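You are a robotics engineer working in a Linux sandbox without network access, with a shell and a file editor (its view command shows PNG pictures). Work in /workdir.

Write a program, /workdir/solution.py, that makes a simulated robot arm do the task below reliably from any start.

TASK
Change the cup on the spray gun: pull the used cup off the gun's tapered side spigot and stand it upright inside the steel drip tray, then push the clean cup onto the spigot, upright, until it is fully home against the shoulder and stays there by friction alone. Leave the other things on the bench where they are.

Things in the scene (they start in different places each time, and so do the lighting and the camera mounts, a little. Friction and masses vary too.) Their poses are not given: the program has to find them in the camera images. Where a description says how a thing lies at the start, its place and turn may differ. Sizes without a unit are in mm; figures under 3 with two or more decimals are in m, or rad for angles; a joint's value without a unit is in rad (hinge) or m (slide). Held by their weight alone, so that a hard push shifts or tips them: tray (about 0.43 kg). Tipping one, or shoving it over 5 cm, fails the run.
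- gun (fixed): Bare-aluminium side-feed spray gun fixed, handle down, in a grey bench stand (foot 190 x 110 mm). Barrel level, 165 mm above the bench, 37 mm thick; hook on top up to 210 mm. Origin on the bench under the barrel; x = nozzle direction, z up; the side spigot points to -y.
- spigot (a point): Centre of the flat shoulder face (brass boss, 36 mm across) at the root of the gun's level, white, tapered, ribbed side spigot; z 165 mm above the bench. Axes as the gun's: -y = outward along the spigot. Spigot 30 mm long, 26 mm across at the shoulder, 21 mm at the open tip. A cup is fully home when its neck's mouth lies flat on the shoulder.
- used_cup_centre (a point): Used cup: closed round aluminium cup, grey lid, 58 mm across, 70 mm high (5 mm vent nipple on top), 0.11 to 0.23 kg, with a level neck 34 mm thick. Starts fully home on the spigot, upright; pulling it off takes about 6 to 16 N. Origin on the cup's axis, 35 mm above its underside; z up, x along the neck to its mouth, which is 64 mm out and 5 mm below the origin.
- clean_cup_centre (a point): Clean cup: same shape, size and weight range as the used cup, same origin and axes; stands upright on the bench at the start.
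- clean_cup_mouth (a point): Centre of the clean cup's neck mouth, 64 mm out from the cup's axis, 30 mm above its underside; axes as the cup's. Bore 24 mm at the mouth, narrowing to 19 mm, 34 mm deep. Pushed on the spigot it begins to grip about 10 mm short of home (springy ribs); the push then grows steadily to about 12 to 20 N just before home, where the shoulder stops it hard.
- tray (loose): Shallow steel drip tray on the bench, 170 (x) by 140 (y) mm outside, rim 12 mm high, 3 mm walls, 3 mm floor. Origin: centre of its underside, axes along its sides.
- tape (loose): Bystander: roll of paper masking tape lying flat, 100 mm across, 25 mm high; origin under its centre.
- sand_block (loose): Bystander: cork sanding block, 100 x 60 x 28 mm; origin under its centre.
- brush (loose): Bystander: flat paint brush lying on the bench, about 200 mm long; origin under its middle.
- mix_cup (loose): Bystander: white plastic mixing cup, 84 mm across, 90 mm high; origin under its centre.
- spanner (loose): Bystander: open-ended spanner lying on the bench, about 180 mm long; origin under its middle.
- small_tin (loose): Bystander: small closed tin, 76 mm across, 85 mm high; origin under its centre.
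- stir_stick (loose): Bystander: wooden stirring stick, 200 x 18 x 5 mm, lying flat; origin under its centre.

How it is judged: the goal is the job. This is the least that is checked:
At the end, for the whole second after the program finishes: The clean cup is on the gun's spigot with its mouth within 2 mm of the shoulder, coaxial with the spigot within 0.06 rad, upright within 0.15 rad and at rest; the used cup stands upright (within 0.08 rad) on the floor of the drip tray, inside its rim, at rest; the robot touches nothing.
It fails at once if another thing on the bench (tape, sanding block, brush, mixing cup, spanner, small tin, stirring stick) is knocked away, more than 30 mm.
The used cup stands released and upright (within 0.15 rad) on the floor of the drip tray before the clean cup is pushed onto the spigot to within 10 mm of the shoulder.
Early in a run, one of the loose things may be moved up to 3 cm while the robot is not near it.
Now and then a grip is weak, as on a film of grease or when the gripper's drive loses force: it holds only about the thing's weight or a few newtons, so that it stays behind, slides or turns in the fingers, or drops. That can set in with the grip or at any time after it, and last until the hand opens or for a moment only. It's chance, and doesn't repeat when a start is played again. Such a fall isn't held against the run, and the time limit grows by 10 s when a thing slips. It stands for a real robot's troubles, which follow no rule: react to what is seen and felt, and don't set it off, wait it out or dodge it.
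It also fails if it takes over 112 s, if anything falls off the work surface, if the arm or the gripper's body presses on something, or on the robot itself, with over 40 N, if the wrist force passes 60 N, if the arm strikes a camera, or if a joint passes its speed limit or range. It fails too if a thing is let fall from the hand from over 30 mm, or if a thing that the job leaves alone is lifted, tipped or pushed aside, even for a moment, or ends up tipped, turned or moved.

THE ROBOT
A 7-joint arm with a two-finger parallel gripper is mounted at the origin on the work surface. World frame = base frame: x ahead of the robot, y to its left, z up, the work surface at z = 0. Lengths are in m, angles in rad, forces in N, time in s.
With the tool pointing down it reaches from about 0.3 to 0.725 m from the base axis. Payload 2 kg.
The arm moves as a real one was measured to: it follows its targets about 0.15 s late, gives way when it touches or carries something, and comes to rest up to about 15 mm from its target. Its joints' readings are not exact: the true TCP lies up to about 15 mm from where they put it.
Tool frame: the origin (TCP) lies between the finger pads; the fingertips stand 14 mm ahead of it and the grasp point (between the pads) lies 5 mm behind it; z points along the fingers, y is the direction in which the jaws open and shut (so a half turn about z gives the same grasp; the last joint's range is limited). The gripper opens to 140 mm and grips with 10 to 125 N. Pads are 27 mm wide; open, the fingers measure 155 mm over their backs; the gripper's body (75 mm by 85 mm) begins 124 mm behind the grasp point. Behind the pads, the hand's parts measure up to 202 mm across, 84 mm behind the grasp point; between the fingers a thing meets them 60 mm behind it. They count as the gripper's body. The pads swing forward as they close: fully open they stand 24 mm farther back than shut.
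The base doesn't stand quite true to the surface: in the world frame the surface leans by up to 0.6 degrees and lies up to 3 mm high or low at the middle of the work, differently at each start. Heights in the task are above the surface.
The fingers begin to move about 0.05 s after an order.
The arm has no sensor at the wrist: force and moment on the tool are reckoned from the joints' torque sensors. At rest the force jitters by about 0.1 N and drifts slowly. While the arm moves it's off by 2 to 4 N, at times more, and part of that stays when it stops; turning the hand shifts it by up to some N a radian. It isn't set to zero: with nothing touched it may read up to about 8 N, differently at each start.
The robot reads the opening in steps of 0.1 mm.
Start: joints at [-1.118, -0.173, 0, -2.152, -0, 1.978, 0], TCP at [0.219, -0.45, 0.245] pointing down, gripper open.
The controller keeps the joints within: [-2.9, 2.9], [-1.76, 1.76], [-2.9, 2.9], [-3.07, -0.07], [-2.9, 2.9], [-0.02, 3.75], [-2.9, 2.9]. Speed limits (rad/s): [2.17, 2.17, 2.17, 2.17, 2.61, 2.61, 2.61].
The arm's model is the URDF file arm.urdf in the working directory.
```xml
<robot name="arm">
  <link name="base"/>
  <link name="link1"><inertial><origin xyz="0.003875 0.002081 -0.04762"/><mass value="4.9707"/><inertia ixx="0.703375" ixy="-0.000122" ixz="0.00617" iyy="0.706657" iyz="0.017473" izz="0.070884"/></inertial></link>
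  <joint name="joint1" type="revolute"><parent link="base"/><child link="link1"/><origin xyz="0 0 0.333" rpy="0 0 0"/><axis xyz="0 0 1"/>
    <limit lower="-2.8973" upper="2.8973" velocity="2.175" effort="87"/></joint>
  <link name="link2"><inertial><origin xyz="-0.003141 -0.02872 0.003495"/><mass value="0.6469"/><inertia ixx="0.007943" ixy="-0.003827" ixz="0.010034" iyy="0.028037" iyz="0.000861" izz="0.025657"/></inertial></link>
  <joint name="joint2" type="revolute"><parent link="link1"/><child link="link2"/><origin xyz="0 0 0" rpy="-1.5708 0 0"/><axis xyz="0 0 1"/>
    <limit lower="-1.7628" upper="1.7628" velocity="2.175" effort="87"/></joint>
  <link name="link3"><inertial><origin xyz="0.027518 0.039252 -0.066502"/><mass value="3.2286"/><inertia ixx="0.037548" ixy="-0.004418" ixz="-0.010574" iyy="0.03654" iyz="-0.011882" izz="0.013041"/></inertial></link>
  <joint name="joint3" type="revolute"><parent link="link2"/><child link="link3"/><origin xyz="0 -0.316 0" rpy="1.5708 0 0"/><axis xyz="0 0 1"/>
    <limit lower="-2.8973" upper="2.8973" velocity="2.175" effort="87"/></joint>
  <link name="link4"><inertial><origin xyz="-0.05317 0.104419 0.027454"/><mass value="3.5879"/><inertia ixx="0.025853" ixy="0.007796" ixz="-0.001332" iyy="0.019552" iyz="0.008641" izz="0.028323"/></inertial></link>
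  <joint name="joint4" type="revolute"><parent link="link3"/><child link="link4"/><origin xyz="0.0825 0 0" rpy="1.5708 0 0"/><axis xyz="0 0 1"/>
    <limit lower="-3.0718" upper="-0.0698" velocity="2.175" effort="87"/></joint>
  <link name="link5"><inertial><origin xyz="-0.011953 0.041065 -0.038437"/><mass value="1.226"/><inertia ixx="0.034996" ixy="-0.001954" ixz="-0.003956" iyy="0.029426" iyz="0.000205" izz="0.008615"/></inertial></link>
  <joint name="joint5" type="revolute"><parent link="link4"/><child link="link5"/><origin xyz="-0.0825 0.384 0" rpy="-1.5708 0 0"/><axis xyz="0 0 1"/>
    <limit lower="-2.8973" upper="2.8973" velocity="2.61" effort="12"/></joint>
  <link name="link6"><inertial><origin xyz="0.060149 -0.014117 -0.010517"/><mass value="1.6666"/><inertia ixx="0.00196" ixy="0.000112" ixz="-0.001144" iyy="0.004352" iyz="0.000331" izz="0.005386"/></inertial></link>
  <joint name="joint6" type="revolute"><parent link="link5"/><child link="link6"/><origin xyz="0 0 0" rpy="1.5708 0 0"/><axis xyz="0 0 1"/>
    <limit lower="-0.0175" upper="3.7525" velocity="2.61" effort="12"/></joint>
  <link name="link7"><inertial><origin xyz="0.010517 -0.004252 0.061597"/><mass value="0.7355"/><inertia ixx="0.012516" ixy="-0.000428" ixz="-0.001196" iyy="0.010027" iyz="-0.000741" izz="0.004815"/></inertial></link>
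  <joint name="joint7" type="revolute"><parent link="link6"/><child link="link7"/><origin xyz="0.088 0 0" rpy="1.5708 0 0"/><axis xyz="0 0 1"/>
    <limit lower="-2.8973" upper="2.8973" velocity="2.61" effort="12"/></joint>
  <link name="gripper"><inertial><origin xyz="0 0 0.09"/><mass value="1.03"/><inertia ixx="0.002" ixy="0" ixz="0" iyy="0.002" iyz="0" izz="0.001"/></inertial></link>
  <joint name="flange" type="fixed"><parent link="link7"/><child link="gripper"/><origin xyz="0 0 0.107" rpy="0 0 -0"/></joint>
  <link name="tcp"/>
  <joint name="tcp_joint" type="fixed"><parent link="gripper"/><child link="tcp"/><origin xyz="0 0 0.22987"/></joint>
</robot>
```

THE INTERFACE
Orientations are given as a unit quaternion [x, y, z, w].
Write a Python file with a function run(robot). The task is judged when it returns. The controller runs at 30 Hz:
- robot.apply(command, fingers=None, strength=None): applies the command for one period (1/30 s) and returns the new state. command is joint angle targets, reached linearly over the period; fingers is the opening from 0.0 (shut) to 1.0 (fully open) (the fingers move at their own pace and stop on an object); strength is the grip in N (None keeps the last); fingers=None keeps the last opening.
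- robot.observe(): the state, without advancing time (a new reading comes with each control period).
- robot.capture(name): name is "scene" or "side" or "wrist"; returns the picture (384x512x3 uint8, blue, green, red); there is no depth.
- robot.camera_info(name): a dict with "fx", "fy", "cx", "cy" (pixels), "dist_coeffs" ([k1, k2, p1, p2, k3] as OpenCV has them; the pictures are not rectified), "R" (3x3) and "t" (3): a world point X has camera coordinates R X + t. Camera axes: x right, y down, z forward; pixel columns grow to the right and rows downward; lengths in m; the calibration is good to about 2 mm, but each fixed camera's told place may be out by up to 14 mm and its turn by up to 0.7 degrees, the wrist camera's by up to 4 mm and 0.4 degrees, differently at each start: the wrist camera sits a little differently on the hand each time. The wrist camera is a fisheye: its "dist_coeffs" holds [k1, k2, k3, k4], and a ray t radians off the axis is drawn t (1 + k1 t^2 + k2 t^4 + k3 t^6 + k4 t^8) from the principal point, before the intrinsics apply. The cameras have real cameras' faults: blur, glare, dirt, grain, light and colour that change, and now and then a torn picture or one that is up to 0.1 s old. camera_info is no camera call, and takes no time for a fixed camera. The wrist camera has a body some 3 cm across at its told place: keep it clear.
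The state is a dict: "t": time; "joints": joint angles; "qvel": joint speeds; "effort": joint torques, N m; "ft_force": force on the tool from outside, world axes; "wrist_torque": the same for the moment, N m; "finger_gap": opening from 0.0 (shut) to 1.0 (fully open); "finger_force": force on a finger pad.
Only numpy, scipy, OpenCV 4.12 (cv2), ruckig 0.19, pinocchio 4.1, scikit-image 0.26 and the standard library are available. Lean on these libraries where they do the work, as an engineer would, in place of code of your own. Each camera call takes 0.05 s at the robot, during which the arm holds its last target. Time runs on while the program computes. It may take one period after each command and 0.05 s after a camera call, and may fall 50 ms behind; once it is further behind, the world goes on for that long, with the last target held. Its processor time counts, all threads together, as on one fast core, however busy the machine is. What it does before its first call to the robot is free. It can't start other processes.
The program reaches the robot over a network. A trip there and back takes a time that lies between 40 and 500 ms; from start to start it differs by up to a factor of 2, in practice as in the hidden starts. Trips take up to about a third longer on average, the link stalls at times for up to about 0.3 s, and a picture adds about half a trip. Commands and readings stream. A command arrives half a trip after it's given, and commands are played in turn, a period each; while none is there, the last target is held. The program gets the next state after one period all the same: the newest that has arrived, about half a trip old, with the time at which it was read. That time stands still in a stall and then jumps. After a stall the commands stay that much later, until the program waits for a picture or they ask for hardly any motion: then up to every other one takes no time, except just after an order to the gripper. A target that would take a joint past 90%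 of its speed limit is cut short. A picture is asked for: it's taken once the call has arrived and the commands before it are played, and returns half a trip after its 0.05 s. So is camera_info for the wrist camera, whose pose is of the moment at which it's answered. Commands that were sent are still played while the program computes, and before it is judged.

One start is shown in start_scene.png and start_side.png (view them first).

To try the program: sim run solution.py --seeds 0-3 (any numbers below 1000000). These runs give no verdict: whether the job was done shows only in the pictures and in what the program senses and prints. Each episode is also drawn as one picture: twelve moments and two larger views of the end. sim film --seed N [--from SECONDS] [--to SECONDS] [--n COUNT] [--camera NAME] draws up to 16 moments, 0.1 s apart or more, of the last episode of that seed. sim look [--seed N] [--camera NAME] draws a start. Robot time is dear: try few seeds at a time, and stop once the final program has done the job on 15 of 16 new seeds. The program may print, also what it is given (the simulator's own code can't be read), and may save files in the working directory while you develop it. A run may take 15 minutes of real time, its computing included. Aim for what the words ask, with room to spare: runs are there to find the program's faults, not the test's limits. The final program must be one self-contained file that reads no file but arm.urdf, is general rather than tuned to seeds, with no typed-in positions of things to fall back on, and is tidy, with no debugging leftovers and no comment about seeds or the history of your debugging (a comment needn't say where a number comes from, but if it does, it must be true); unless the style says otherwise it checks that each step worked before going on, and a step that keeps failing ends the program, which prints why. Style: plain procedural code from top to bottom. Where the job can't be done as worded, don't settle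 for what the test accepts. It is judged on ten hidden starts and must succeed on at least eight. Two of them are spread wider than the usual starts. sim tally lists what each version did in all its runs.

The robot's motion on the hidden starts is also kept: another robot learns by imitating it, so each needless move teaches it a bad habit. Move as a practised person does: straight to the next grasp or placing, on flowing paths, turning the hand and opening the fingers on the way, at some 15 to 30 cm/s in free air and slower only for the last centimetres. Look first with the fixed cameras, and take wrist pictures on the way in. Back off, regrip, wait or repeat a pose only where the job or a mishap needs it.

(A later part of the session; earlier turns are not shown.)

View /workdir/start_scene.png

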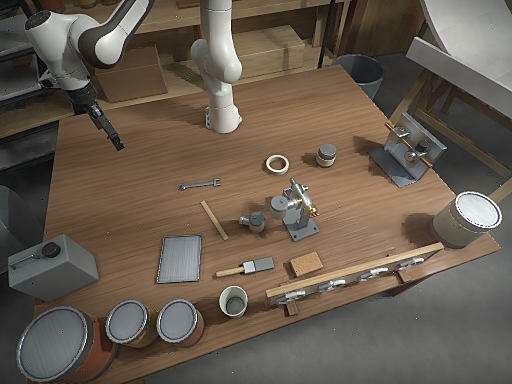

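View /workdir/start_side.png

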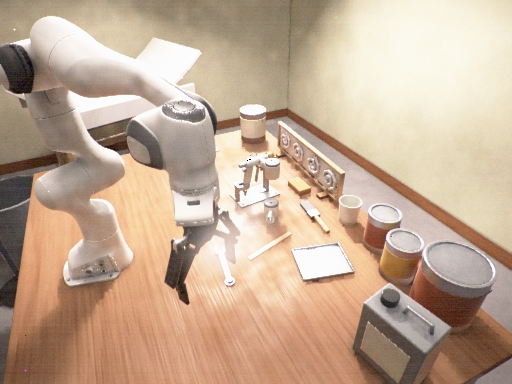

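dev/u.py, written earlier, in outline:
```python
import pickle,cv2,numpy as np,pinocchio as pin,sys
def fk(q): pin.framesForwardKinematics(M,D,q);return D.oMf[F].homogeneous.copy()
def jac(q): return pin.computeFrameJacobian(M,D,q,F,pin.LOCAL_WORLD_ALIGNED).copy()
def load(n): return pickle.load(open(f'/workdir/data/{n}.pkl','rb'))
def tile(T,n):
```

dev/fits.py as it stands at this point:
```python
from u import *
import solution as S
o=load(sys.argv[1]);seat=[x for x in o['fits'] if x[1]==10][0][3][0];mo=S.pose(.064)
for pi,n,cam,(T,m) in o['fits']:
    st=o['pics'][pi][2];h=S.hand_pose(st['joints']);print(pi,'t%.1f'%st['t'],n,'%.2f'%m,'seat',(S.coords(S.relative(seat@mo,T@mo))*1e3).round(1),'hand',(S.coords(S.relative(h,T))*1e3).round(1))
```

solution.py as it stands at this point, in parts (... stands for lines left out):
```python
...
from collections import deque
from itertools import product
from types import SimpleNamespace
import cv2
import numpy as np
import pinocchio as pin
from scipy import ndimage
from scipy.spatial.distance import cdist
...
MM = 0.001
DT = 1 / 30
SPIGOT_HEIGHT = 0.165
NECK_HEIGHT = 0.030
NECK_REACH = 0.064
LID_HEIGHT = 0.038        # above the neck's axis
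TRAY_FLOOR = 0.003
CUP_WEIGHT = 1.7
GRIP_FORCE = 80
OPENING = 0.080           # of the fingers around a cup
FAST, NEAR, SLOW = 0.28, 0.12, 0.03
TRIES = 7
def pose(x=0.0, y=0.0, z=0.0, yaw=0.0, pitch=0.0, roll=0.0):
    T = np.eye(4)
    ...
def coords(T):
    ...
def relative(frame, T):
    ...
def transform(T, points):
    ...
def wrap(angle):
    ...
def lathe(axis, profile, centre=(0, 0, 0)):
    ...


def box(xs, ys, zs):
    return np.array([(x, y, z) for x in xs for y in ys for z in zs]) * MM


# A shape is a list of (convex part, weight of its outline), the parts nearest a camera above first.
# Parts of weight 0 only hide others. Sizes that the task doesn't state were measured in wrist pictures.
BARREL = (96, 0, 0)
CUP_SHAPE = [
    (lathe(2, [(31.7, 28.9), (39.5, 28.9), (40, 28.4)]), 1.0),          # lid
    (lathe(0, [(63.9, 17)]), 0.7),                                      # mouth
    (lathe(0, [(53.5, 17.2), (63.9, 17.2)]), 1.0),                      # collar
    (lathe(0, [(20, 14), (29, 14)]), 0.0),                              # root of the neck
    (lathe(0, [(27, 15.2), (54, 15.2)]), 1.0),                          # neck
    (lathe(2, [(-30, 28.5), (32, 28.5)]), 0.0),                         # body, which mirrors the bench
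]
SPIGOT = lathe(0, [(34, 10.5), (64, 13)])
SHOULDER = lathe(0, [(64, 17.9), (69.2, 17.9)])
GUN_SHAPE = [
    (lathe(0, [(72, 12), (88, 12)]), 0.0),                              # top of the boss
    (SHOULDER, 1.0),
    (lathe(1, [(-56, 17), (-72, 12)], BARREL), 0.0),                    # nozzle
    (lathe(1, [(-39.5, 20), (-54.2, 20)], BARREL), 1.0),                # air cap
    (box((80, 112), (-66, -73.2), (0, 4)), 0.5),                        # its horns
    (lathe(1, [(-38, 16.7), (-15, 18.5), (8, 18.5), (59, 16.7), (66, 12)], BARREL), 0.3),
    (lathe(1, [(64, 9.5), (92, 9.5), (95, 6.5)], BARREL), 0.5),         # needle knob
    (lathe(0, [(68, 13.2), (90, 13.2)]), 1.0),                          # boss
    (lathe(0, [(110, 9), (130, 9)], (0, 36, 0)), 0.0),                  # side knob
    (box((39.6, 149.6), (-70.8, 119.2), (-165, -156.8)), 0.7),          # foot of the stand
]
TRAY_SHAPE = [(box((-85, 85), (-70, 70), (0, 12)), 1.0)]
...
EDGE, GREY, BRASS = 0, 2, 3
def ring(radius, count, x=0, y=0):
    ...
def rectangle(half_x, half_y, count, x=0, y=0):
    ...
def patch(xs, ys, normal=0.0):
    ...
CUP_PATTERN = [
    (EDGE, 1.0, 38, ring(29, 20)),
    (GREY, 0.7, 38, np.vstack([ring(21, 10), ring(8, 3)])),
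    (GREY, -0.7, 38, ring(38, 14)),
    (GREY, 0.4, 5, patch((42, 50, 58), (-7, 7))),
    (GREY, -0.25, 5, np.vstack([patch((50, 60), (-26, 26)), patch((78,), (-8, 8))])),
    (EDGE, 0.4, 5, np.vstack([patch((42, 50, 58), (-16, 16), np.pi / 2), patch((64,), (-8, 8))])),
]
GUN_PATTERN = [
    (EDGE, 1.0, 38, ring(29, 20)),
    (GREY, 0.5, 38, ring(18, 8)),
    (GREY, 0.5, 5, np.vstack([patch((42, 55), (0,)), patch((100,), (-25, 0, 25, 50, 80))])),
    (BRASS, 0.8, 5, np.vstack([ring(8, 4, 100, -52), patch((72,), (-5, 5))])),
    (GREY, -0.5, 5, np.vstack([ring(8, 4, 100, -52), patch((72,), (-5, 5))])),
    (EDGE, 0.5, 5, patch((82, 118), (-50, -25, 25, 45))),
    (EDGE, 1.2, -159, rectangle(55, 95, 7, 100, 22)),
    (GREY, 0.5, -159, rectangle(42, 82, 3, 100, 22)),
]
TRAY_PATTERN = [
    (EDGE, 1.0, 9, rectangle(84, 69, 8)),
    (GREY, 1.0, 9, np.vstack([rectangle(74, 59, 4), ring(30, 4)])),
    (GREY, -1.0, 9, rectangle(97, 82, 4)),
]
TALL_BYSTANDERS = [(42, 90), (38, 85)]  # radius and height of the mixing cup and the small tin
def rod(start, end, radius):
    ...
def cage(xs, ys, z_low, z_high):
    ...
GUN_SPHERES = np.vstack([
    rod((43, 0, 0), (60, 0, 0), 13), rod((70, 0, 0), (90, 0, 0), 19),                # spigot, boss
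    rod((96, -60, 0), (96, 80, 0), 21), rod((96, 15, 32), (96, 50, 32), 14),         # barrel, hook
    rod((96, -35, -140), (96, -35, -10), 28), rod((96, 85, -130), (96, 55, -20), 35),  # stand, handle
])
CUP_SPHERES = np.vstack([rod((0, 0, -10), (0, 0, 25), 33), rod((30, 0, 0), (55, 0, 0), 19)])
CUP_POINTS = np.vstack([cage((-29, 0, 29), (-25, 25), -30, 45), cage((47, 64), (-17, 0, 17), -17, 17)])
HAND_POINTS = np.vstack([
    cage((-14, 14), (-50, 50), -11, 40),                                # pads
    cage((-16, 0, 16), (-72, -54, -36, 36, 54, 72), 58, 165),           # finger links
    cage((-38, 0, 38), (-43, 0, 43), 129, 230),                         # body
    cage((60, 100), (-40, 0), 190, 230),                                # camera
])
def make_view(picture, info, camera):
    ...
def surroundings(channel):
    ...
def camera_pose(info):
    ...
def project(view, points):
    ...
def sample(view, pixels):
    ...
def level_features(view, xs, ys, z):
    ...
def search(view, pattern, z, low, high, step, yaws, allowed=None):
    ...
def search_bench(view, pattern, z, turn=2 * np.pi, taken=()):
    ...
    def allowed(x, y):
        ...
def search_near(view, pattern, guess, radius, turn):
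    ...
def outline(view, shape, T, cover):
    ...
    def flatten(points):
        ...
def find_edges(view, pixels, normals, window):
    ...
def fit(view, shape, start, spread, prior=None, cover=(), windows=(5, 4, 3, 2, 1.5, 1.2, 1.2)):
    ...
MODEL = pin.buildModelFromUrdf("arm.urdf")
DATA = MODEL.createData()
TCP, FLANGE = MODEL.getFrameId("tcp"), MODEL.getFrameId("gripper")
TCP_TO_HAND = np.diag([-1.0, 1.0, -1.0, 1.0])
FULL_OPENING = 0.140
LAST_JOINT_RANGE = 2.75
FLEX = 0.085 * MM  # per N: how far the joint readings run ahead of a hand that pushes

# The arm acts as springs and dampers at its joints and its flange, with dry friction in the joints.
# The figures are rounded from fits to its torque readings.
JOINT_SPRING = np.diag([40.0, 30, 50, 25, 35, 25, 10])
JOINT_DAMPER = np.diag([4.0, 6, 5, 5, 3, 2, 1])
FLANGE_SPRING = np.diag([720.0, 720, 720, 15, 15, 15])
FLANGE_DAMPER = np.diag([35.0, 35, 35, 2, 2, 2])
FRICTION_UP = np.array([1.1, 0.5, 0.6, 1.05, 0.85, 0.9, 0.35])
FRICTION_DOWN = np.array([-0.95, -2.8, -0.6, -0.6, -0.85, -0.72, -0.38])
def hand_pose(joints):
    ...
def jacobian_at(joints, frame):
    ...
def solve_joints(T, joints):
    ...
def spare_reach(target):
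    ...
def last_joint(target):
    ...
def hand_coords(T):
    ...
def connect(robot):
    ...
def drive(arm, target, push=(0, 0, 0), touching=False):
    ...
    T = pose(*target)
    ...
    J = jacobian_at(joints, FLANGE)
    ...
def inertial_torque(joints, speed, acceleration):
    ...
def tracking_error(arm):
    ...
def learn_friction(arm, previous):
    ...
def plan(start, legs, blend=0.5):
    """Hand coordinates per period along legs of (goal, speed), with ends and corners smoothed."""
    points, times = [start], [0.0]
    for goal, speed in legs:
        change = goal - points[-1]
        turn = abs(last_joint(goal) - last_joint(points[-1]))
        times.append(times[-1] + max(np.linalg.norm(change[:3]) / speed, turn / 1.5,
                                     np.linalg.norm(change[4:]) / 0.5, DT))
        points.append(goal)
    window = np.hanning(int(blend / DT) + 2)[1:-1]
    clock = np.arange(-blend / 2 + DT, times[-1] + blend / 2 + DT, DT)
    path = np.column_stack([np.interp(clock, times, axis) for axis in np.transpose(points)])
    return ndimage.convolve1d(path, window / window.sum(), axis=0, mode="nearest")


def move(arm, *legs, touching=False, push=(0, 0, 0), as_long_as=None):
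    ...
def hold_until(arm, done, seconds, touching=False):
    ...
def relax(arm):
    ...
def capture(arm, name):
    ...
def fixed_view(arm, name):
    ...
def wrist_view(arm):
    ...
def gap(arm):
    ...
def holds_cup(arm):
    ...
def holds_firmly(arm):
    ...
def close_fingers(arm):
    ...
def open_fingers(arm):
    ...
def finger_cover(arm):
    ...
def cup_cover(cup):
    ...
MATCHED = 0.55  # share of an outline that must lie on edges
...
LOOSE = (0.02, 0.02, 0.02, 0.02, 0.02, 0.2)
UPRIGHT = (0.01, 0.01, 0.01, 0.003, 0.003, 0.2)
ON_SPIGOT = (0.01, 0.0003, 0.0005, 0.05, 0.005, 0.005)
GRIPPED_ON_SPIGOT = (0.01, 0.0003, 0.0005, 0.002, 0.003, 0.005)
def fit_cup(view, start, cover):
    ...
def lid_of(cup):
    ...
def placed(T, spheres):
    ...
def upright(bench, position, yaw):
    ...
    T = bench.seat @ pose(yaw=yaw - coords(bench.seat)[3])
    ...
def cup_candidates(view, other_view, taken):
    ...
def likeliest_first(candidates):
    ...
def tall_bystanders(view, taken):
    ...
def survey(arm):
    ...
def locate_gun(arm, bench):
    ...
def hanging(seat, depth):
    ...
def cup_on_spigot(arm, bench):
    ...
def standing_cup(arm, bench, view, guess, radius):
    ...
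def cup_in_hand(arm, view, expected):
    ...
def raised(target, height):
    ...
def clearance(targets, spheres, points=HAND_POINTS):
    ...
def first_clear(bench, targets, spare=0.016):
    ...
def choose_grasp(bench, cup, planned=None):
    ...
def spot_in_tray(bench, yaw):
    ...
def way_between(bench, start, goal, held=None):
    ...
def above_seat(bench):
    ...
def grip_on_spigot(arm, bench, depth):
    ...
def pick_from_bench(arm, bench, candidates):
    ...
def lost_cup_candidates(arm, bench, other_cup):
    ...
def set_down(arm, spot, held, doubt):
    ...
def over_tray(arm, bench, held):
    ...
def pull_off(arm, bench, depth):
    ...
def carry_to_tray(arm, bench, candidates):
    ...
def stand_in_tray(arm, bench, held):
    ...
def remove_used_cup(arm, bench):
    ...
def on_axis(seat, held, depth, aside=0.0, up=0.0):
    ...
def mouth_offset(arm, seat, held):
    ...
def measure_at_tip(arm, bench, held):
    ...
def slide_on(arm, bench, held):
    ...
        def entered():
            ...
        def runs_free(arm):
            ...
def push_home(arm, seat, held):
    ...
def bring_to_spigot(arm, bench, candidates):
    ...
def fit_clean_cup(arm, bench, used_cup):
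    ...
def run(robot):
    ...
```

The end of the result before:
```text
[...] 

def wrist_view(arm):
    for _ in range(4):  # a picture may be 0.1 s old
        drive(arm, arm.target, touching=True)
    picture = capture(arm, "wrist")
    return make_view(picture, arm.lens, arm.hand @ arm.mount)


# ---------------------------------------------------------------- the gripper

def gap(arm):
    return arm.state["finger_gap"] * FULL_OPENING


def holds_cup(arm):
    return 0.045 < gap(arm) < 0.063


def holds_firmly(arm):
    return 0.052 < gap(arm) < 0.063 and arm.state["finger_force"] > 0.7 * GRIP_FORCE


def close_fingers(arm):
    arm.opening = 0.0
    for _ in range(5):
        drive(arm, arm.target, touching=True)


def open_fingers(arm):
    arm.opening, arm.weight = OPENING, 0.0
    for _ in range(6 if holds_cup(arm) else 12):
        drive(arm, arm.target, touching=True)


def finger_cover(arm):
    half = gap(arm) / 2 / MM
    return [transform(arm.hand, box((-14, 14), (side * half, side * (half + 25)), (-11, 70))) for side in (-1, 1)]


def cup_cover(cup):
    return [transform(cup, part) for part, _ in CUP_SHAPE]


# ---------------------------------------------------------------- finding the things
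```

```bash
cd /workdir; python3 - <<'E'
import sys;sys.path.insert(0,'dev')
from u import *
for n in('c_17','d_105','dc_101','du_104'):
    L=load(n)['log'];v=np.array([s['qvel'] for c,s,g in L])/M.velocityLimit;i,j=np.unravel_index(abs(v).argmax(),v.shape)
    print(n,j,'\n',np.array([(L[k][1]['t'],v[k,j],(L[k][0]-L[k-1][0])[j]*30/M.velocityLimit[j]) for k in range(i-24,i+6,2)]).T.round(2))
E
```

```text
c_17 6 
 [[31.34 31.44 31.5  31.57 31.61 31.68 31.69 31.76 31.89 31.95 32.03 32.1  32.17 32.22 32.28]
 [ 0.14  0.09  0.03 -0.02 -0.09 -0.11 -0.09  0.03  0.61  0.76  0.81  0.83  0.83  0.83  0.82]
 [ 1.    1.08  1.03  0.98  0.97  0.94  0.91  0.86  0.81  0.76  0.71  0.67  0.63  0.59  0.47]]
d_105 6 
 [[ 8.86  8.88  9.    9.07  9.13  9.21  9.27  9.32  9.41  9.47  9.53  9.6   9.68  9.74  9.81]
 [-0.04 -0.04 -0.05 -0.06 -0.07 -0.07 -0.1  -0.16 -0.31 -0.43 -0.57 -0.65 -0.68 -0.67 -0.66]
 [-0.08 -0.17 -0.33 -0.56 -0.68 -0.73 -0.7  -0.66 -0.66 -0.65 -0.65 -0.64 -0.64 -0.63 -0.62]]
dc_101 6 
 [[21.36 21.43 21.5  21.52 21.56 21.7  21.76 21.82 21.88 21.92 21.98 22.1  22.14 22.19 22.25]
 [ 0.    0.    0.   -0.    0.    0.    0.01  0.11  0.26  0.34  0.48  0.61  0.61  0.6   0.59]
 [ 0.27  0.43  0.58  0.66  0.66  0.61  0.58  0.58  0.58  0.55  0.55  0.57  0.58  0.58  0.2 ]]
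du_104 6 
 [[22.23 22.31 22.38 22.44 22.51 22.58 22.61 22.68 22.78 22.83 22.9  22.95 23.02 23.11 23.18]
 [-0.15 -0.16 -0.18 -0.2  -0.23 -0.25 -0.27 -0.35 -0.56 -0.65 -0.75 -0.79 -0.8  -0.78 -0.76]
 [-0.68 -0.81 -0.87 -0.86 -0.8  -0.76 -0.75 -0.73 -0.71 -0.68 -0.66 -0.64 -0.62 -0.6  -0.58]]
```

```bash
cd /workdir; python3 - <<'E'
exec(open('dev/ed.py').read())
rep('''        times.append(times[-1] + max(np.linalg.norm(change[:3]) / speed, turn / 1.5,
                                     np.linalg.norm(change[4:]) / 0.5, DT))''','''        turning_time = turn / 1.4 + np.linalg.norm(change[4:]) / 0.5
        times.append(times[-1] + max(np.linalg.norm(change[:3]) / speed, turning_time, DT))''')
rep("# Parts of weight 0 only hide others. Sizes that the task doesn't state were measured in wrist pictures.","# Parts of weight 0 only hide others and are rough; the others' sizes were fitted to wrist pictures.")
rep("# The figures are rounded from fits to its torque readings.","# The figures agree roughly with its torque readings; the friction is refined while it moves.")
save()
E
sim run solution.py --seeds 5000-5007 | tee /tmp/r1
```

```text
seed 5000: ran (34.99 s, 1.3 s of it while the program computed)
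  peaks (forces smoothed over 0.04 s; joint_speed as a share of its limit): {'wrist_N': 30.32, 'joint_speed': 0.56}
  printed:
    Done: the used cup stands in the tray and the clean cup is home.
seed 5001: ran (32.25 s, 1.29 s of it while the program computed)
  peaks (forces smoothed over 0.04 s; joint_speed as a share of its limit): {'wrist_N': 30.46, 'joint_speed': 0.57}
  printed:
    Done: the used cup stands in the tray and the clean cup is home.
seed 5002: ran (30.22 s, 1.31 s of it while the program computed)
  peaks (forces smoothed over 0.04 s; joint_speed as a share of its limit): {'wrist_N': 30.53, 'joint_speed': 0.55}
  printed:
    Done: the used cup stands in the tray and the clean cup is home.
seed 5003: ran (28.97 s, 1.32 s of it while the program computed)
  peaks (forces smoothed over 0.04 s; joint_speed as a share of its limit): {'wrist_N': 31.09, 'joint_speed': 0.43}
  printed:
    Done: the used cup stands in the tray and the clean cup is home.
seed 5004: ran (32.17 s, 1.23 s of it while the program computed)
  peaks (forces smoothed over 0.04 s; joint_speed as a share of its limit): {'wrist_N': 31.48, 'joint_speed': 0.44}
  printed:
    Done: the used cup stands in the tray and the clean cup is home.
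seed 5005: ran (30.06 s, 1.21 s of it while the program computed)
  peaks (forces smoothed over 0.04 s; joint_speed as a share of its limit): {'wrist_N': 31.11, 'joint_speed': 0.54}
  printed:
    Done: the used cup stands in the tray and the clean cup is home.
seed 5006: ran (30.23 s, 1.27 s of it while the program computed)
  peaks (forces smoothed over 0.04 s; joint_speed as a share of its limit): {'wrist_N': 31.13, 'joint_speed': 0.51}
  printed:
    Done: the used cup stands in the tray and the clean cup is home.
seed 5007: ran (30.3 s, 1.36 s of it while the program computed)
  peaks (forces smoothed over 0.04 s; joint_speed as a share of its limit): {'wrist_N': 31.16, 'joint_speed': 0.34}
  printed:
    Done: the used cup stands in the tray and the clean cup is home.
seed 5000 drawn, picture: /workdir/pics/film_83_5000.png
seed 5001 drawn, picture: /workdir/pics/film_83_5001.png
seed 5002 drawn, picture: /workdir/pics/film_83_5002.png
seed 5003 drawn, picture: /workdir/pics/film_83_5003.png
seed 5004 drawn, picture: /workdir/pics/film_83_5004.png
seed 5005 drawn, picture: /workdir/pics/film_83_5005.png
seed 5006 drawn, picture: /workdir/pics/film_83_5006.png
seed 5007 drawn, picture: /workdir/pics/film_83_5007.png
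8 run
```

```bash
cd /workdir; sim run solution.py --seeds 5008-5015 | grep -v drawn; python3 - <<'E'
import sys,glob;sys.path.insert(0,'dev')
from u import *
for name,r in(('a',range(5000,5008)),('c',range(5008,5016))):
    T=[]
    for s in r:
        im=cv2.imread(glob.glob(f'pics/film_*_{s}.png')[0]);z=lambda a,w:cv2.resize(a,(w,330),interpolation=cv2.INTER_CUBIC)
        a,b=im[65:175,70:230],im[515:625,970:1130]
        t=np.hstack([z(np.vstack([a,b]),240),z(im[805:925,235:345],300),z(im[800:1070,780:1130],430)]);cv2.putText(t,str(s),(245,20),0,.7,(0,255,0),2);T.append(t)
    cv2.imwrite(f'pics/{name}.png',tile(T,2))
E
sim tally solution.py
```

View /workdir/pics/a.png

View /workdir/pics/c.png

```text
seed 5008: ran (32.1 s, 1.27 s of it while the program computed)
  peaks (forces smoothed over 0.04 s; joint_speed as a share of its limit): {'wrist_N': 31.18, 'joint_speed': 0.57}
  printed:
    The grip on the spigot's cup is weak: gripping again.
    Done: the used cup stands in the tray and the clean cup is home.
seed 5009: ran (33.95 s, 1.25 s of it while the program computed)
  peaks (forces smoothed over 0.04 s; joint_speed as a share of its limit): {'wrist_N': 29.95, 'joint_speed': 0.58}
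  printed:
    Done: the used cup stands in the tray and the clean cup is home.
seed 5010: ran (31.85 s, 1.3 s of it while the program computed)
  peaks (forces smoothed over 0.04 s; joint_speed as a share of its limit): {'wrist_N': 31.25, 'joint_speed': 0.54}
  printed:
    Done: the used cup stands in the tray and the clean cup is home.
seed 5011: ran (32.73 s, 1.25 s of it while the program computed)
  peaks (forces smoothed over 0.04 s; joint_speed as a share of its limit): {'wrist_N': 29.98, 'joint_speed': 0.55}
  printed:
    Done: the used cup stands in the tray and the clean cup is home.
seed 5012: ran (34.97 s, 1.26 s of it while the program computed)
  peaks (forces smoothed over 0.04 s; joint_speed as a share of its limit): {'wrist_N': 31.94, 'joint_speed': 0.56}
  printed:
    Done: the used cup stands in the tray and the clean cup is home.
seed 5013: ran (32.53 s, 1.25 s of it while the program computed)
  peaks (forces smoothed over 0.04 s; joint_speed as a share of its limit): {'wrist_N': 31.17, 'joint_speed': 0.55}
  printed:
    Done: the used cup stands in the tray and the clean cup is home.
seed 5014: ran (34.86 s, 1.27 s of it while the program computed)
  peaks (forces smoothed over 0.04 s; joint_speed as a share of its limit): {'wrist_N': 31.0, 'joint_speed': 0.55}
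  printed:
    Done: the used cup stands in the tray and the clean cup is home.
seed 5015: ran (33.12 s, 1.26 s of it while the program computed)
  peaks (forces smoothed over 0.04 s; joint_speed as a share of its limit): {'wrist_N': 30.75, 'joint_speed': 0.54}
  printed:
    Done: the used cup stands in the tray and the clean cup is home.
8 run
versions 1-1: 2 runs
version 2, dev/probe0.py: 24 runs, on seeds 0-23; peak wrist force 0 N, highest fall 0 mm, largest shift of a thing to be left alone 0 mm
version 3, dev/probe1.py: 1 runs, on seeds 10; peak wrist force 3 N, highest fall 0 mm, largest shift of a thing to be left alone 0 mm
version 4, dev/logged.py: 30 runs, on seeds 0-12,16-17,20,23,100-109; peak wrist force 48 N, highest fall 0 mm, largest shift of a thing to be left alone 0 mm
version 5, dev/f_pull.py: 1 runs, on seeds 100; peak wrist force 31 N, highest fall 0 mm, largest shift of a thing to be left alone 0 mm
version 6, dev/f_push.py: 1 runs, on seeds 103; peak wrist force 32 N, highest fall 0 mm, largest shift of a thing to be left alone 0 mm
version 7, dev/f_dropu.py: 2 runs, on seeds 104,107; peak wrist force 32 N, highest fall 0 mm, largest shift of a thing to be left alone 0 mm
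version 8, dev/f_dropc.py: 2 runs, on seeds 101-102; peak wrist force 33 N, highest fall 0 mm, largest shift of a thing to be left alone 0 mm
version 9, dev/f_pull.py: 2 runs, on seeds 19,100; peak wrist force 32 N, highest fall 0 mm, largest shift of a thing to be left alone 0 mm
version 10, dev/f_push.py: 4 runs, on seeds 103,105; peak wrist force 36 N, highest fall 1 mm, largest shift of a thing to be left alone 0 mm
version 11, dev/f_dropu.py: 4 runs, on seeds 104,107; peak wrist force 60 N, highest fall 83 mm, largest shift of a thing to be left alone 6 mm
version 12, dev/f_dropc.py: 2 runs, on seeds 101-102; peak wrist force 31 N, highest fall 81 mm, largest shift of a thing to be left alone 0 mm
version 13, solution.py as it stands: 16 runs, on seeds 5000-5015; peak wrist force 32 N, highest fall 0 mm, largest shift of a thing to be left alone 0 mm
```

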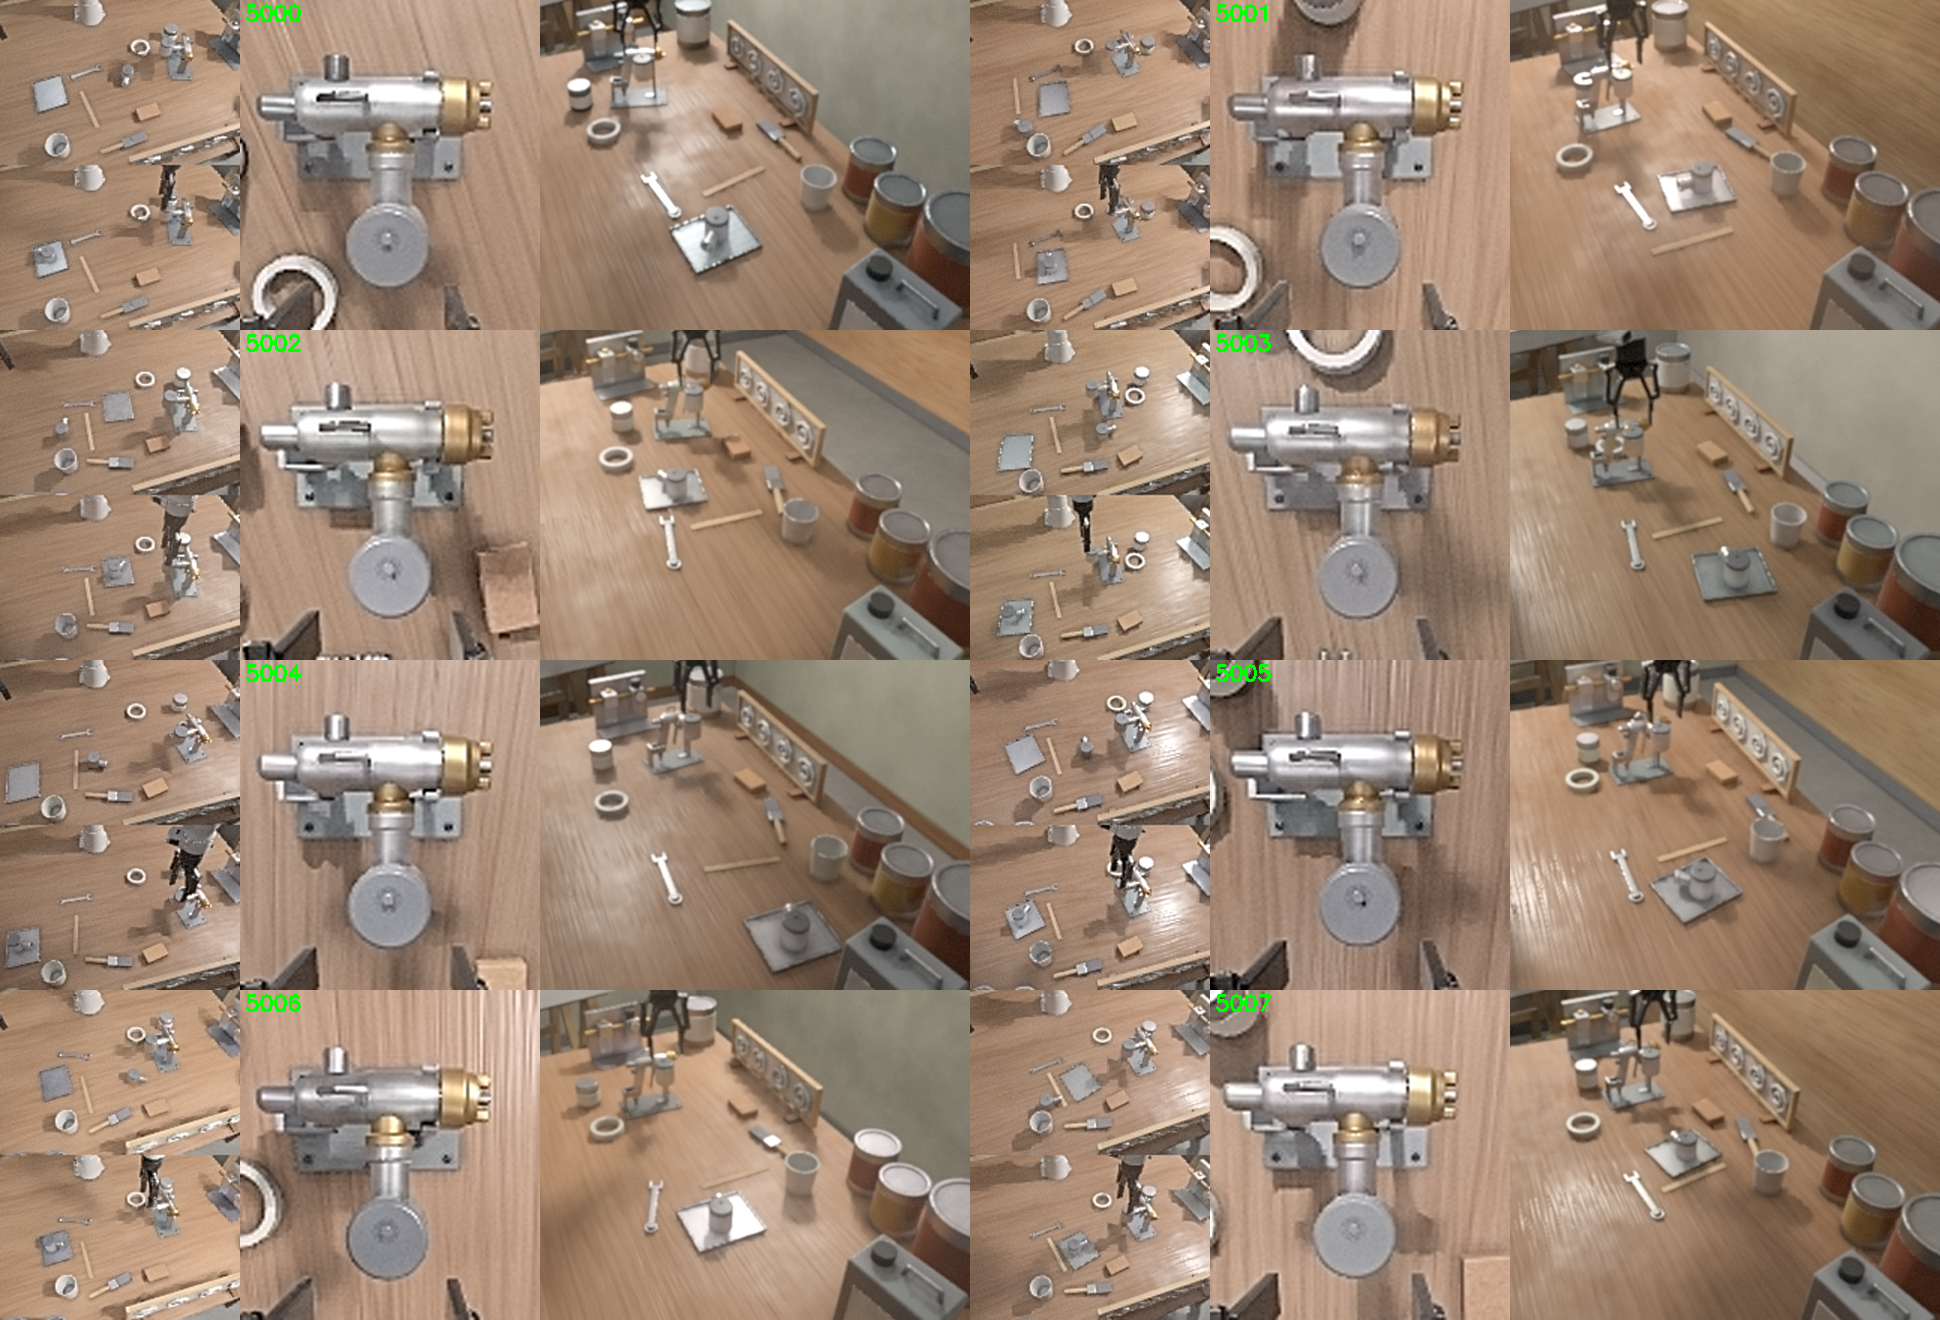

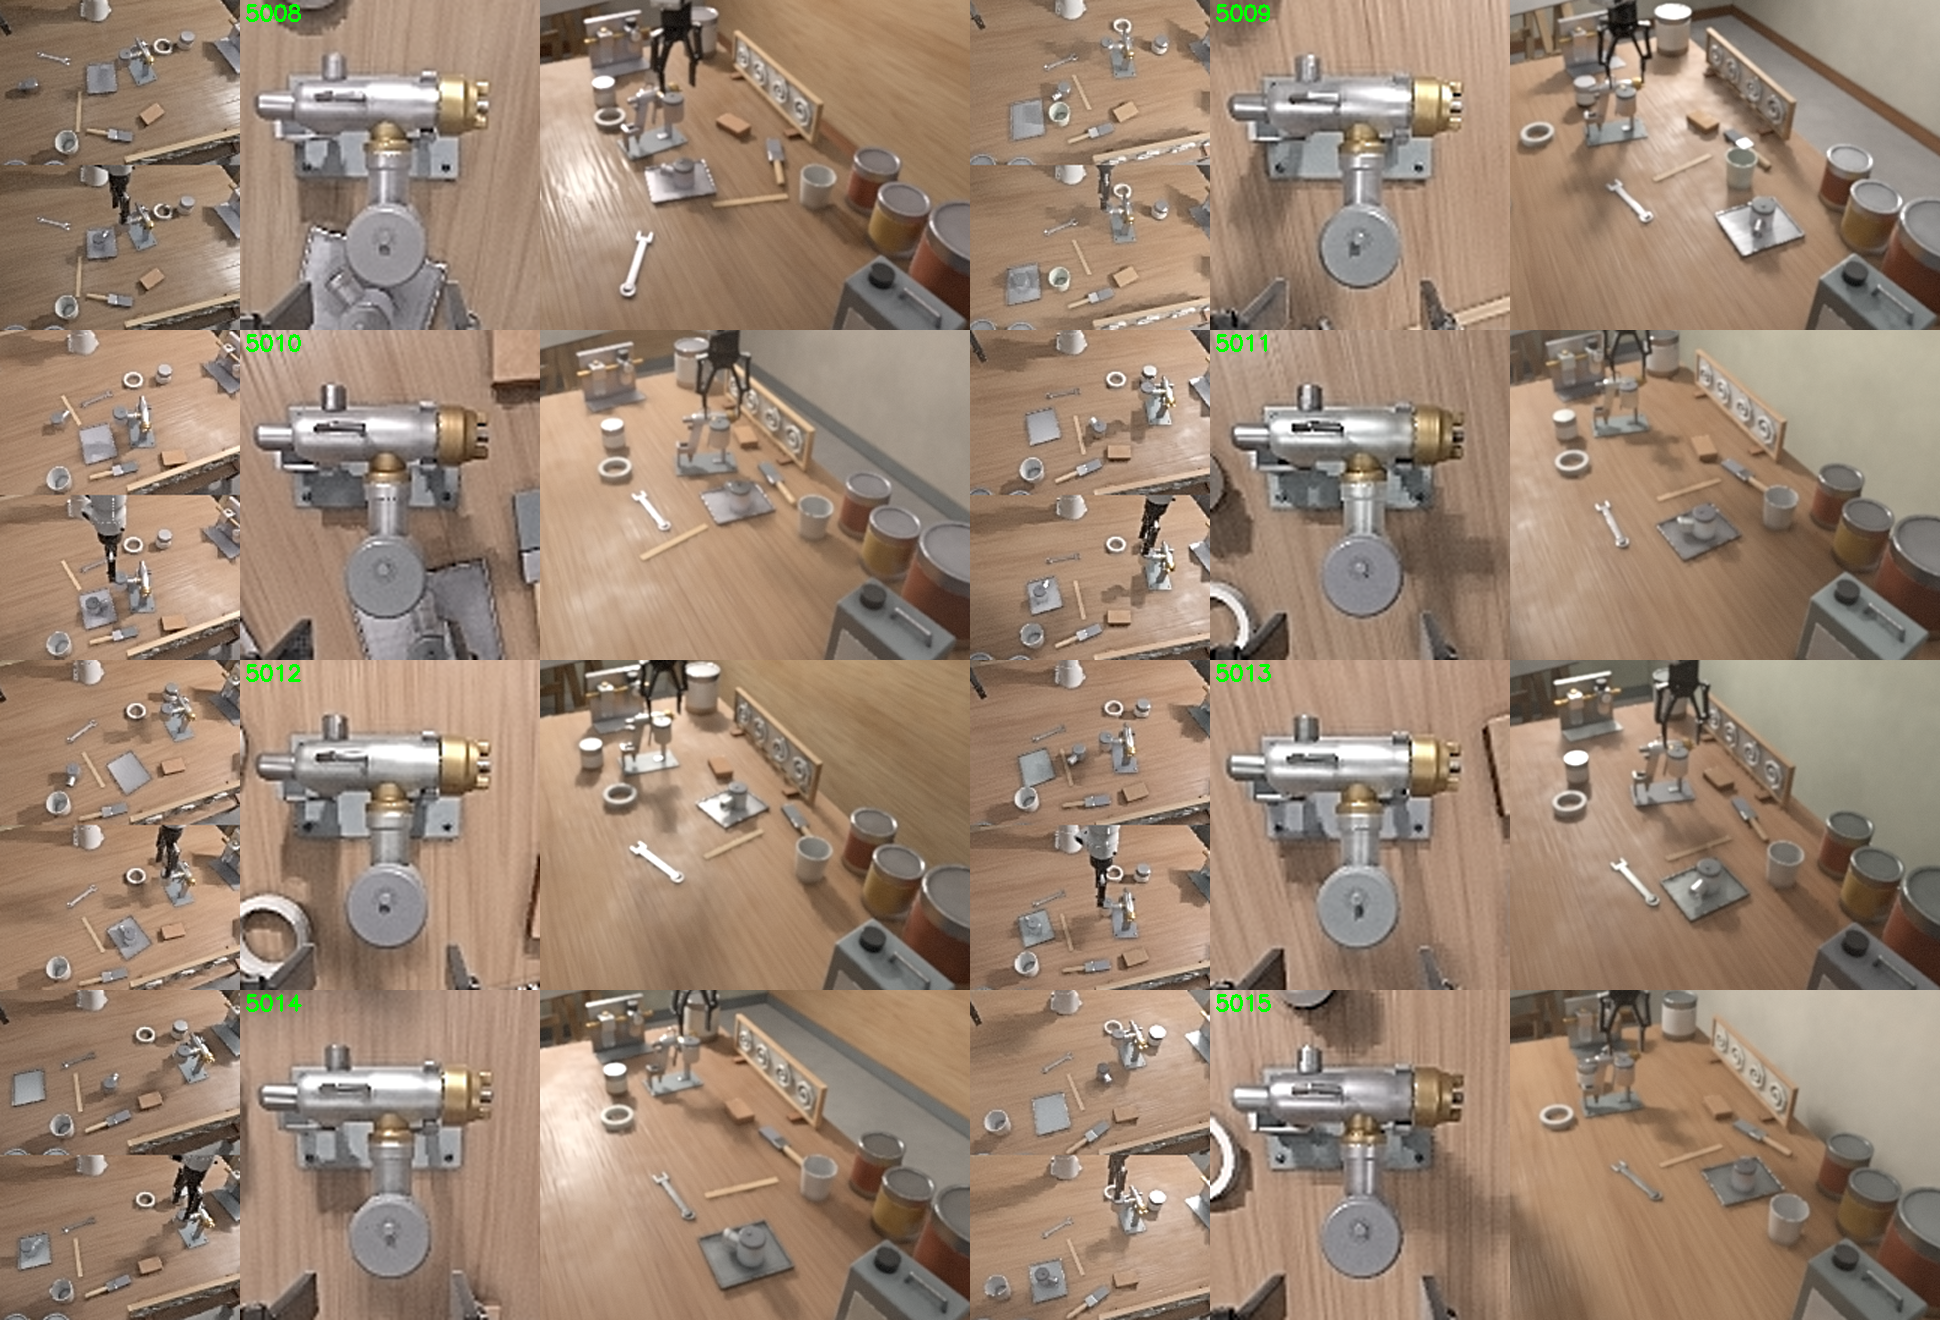

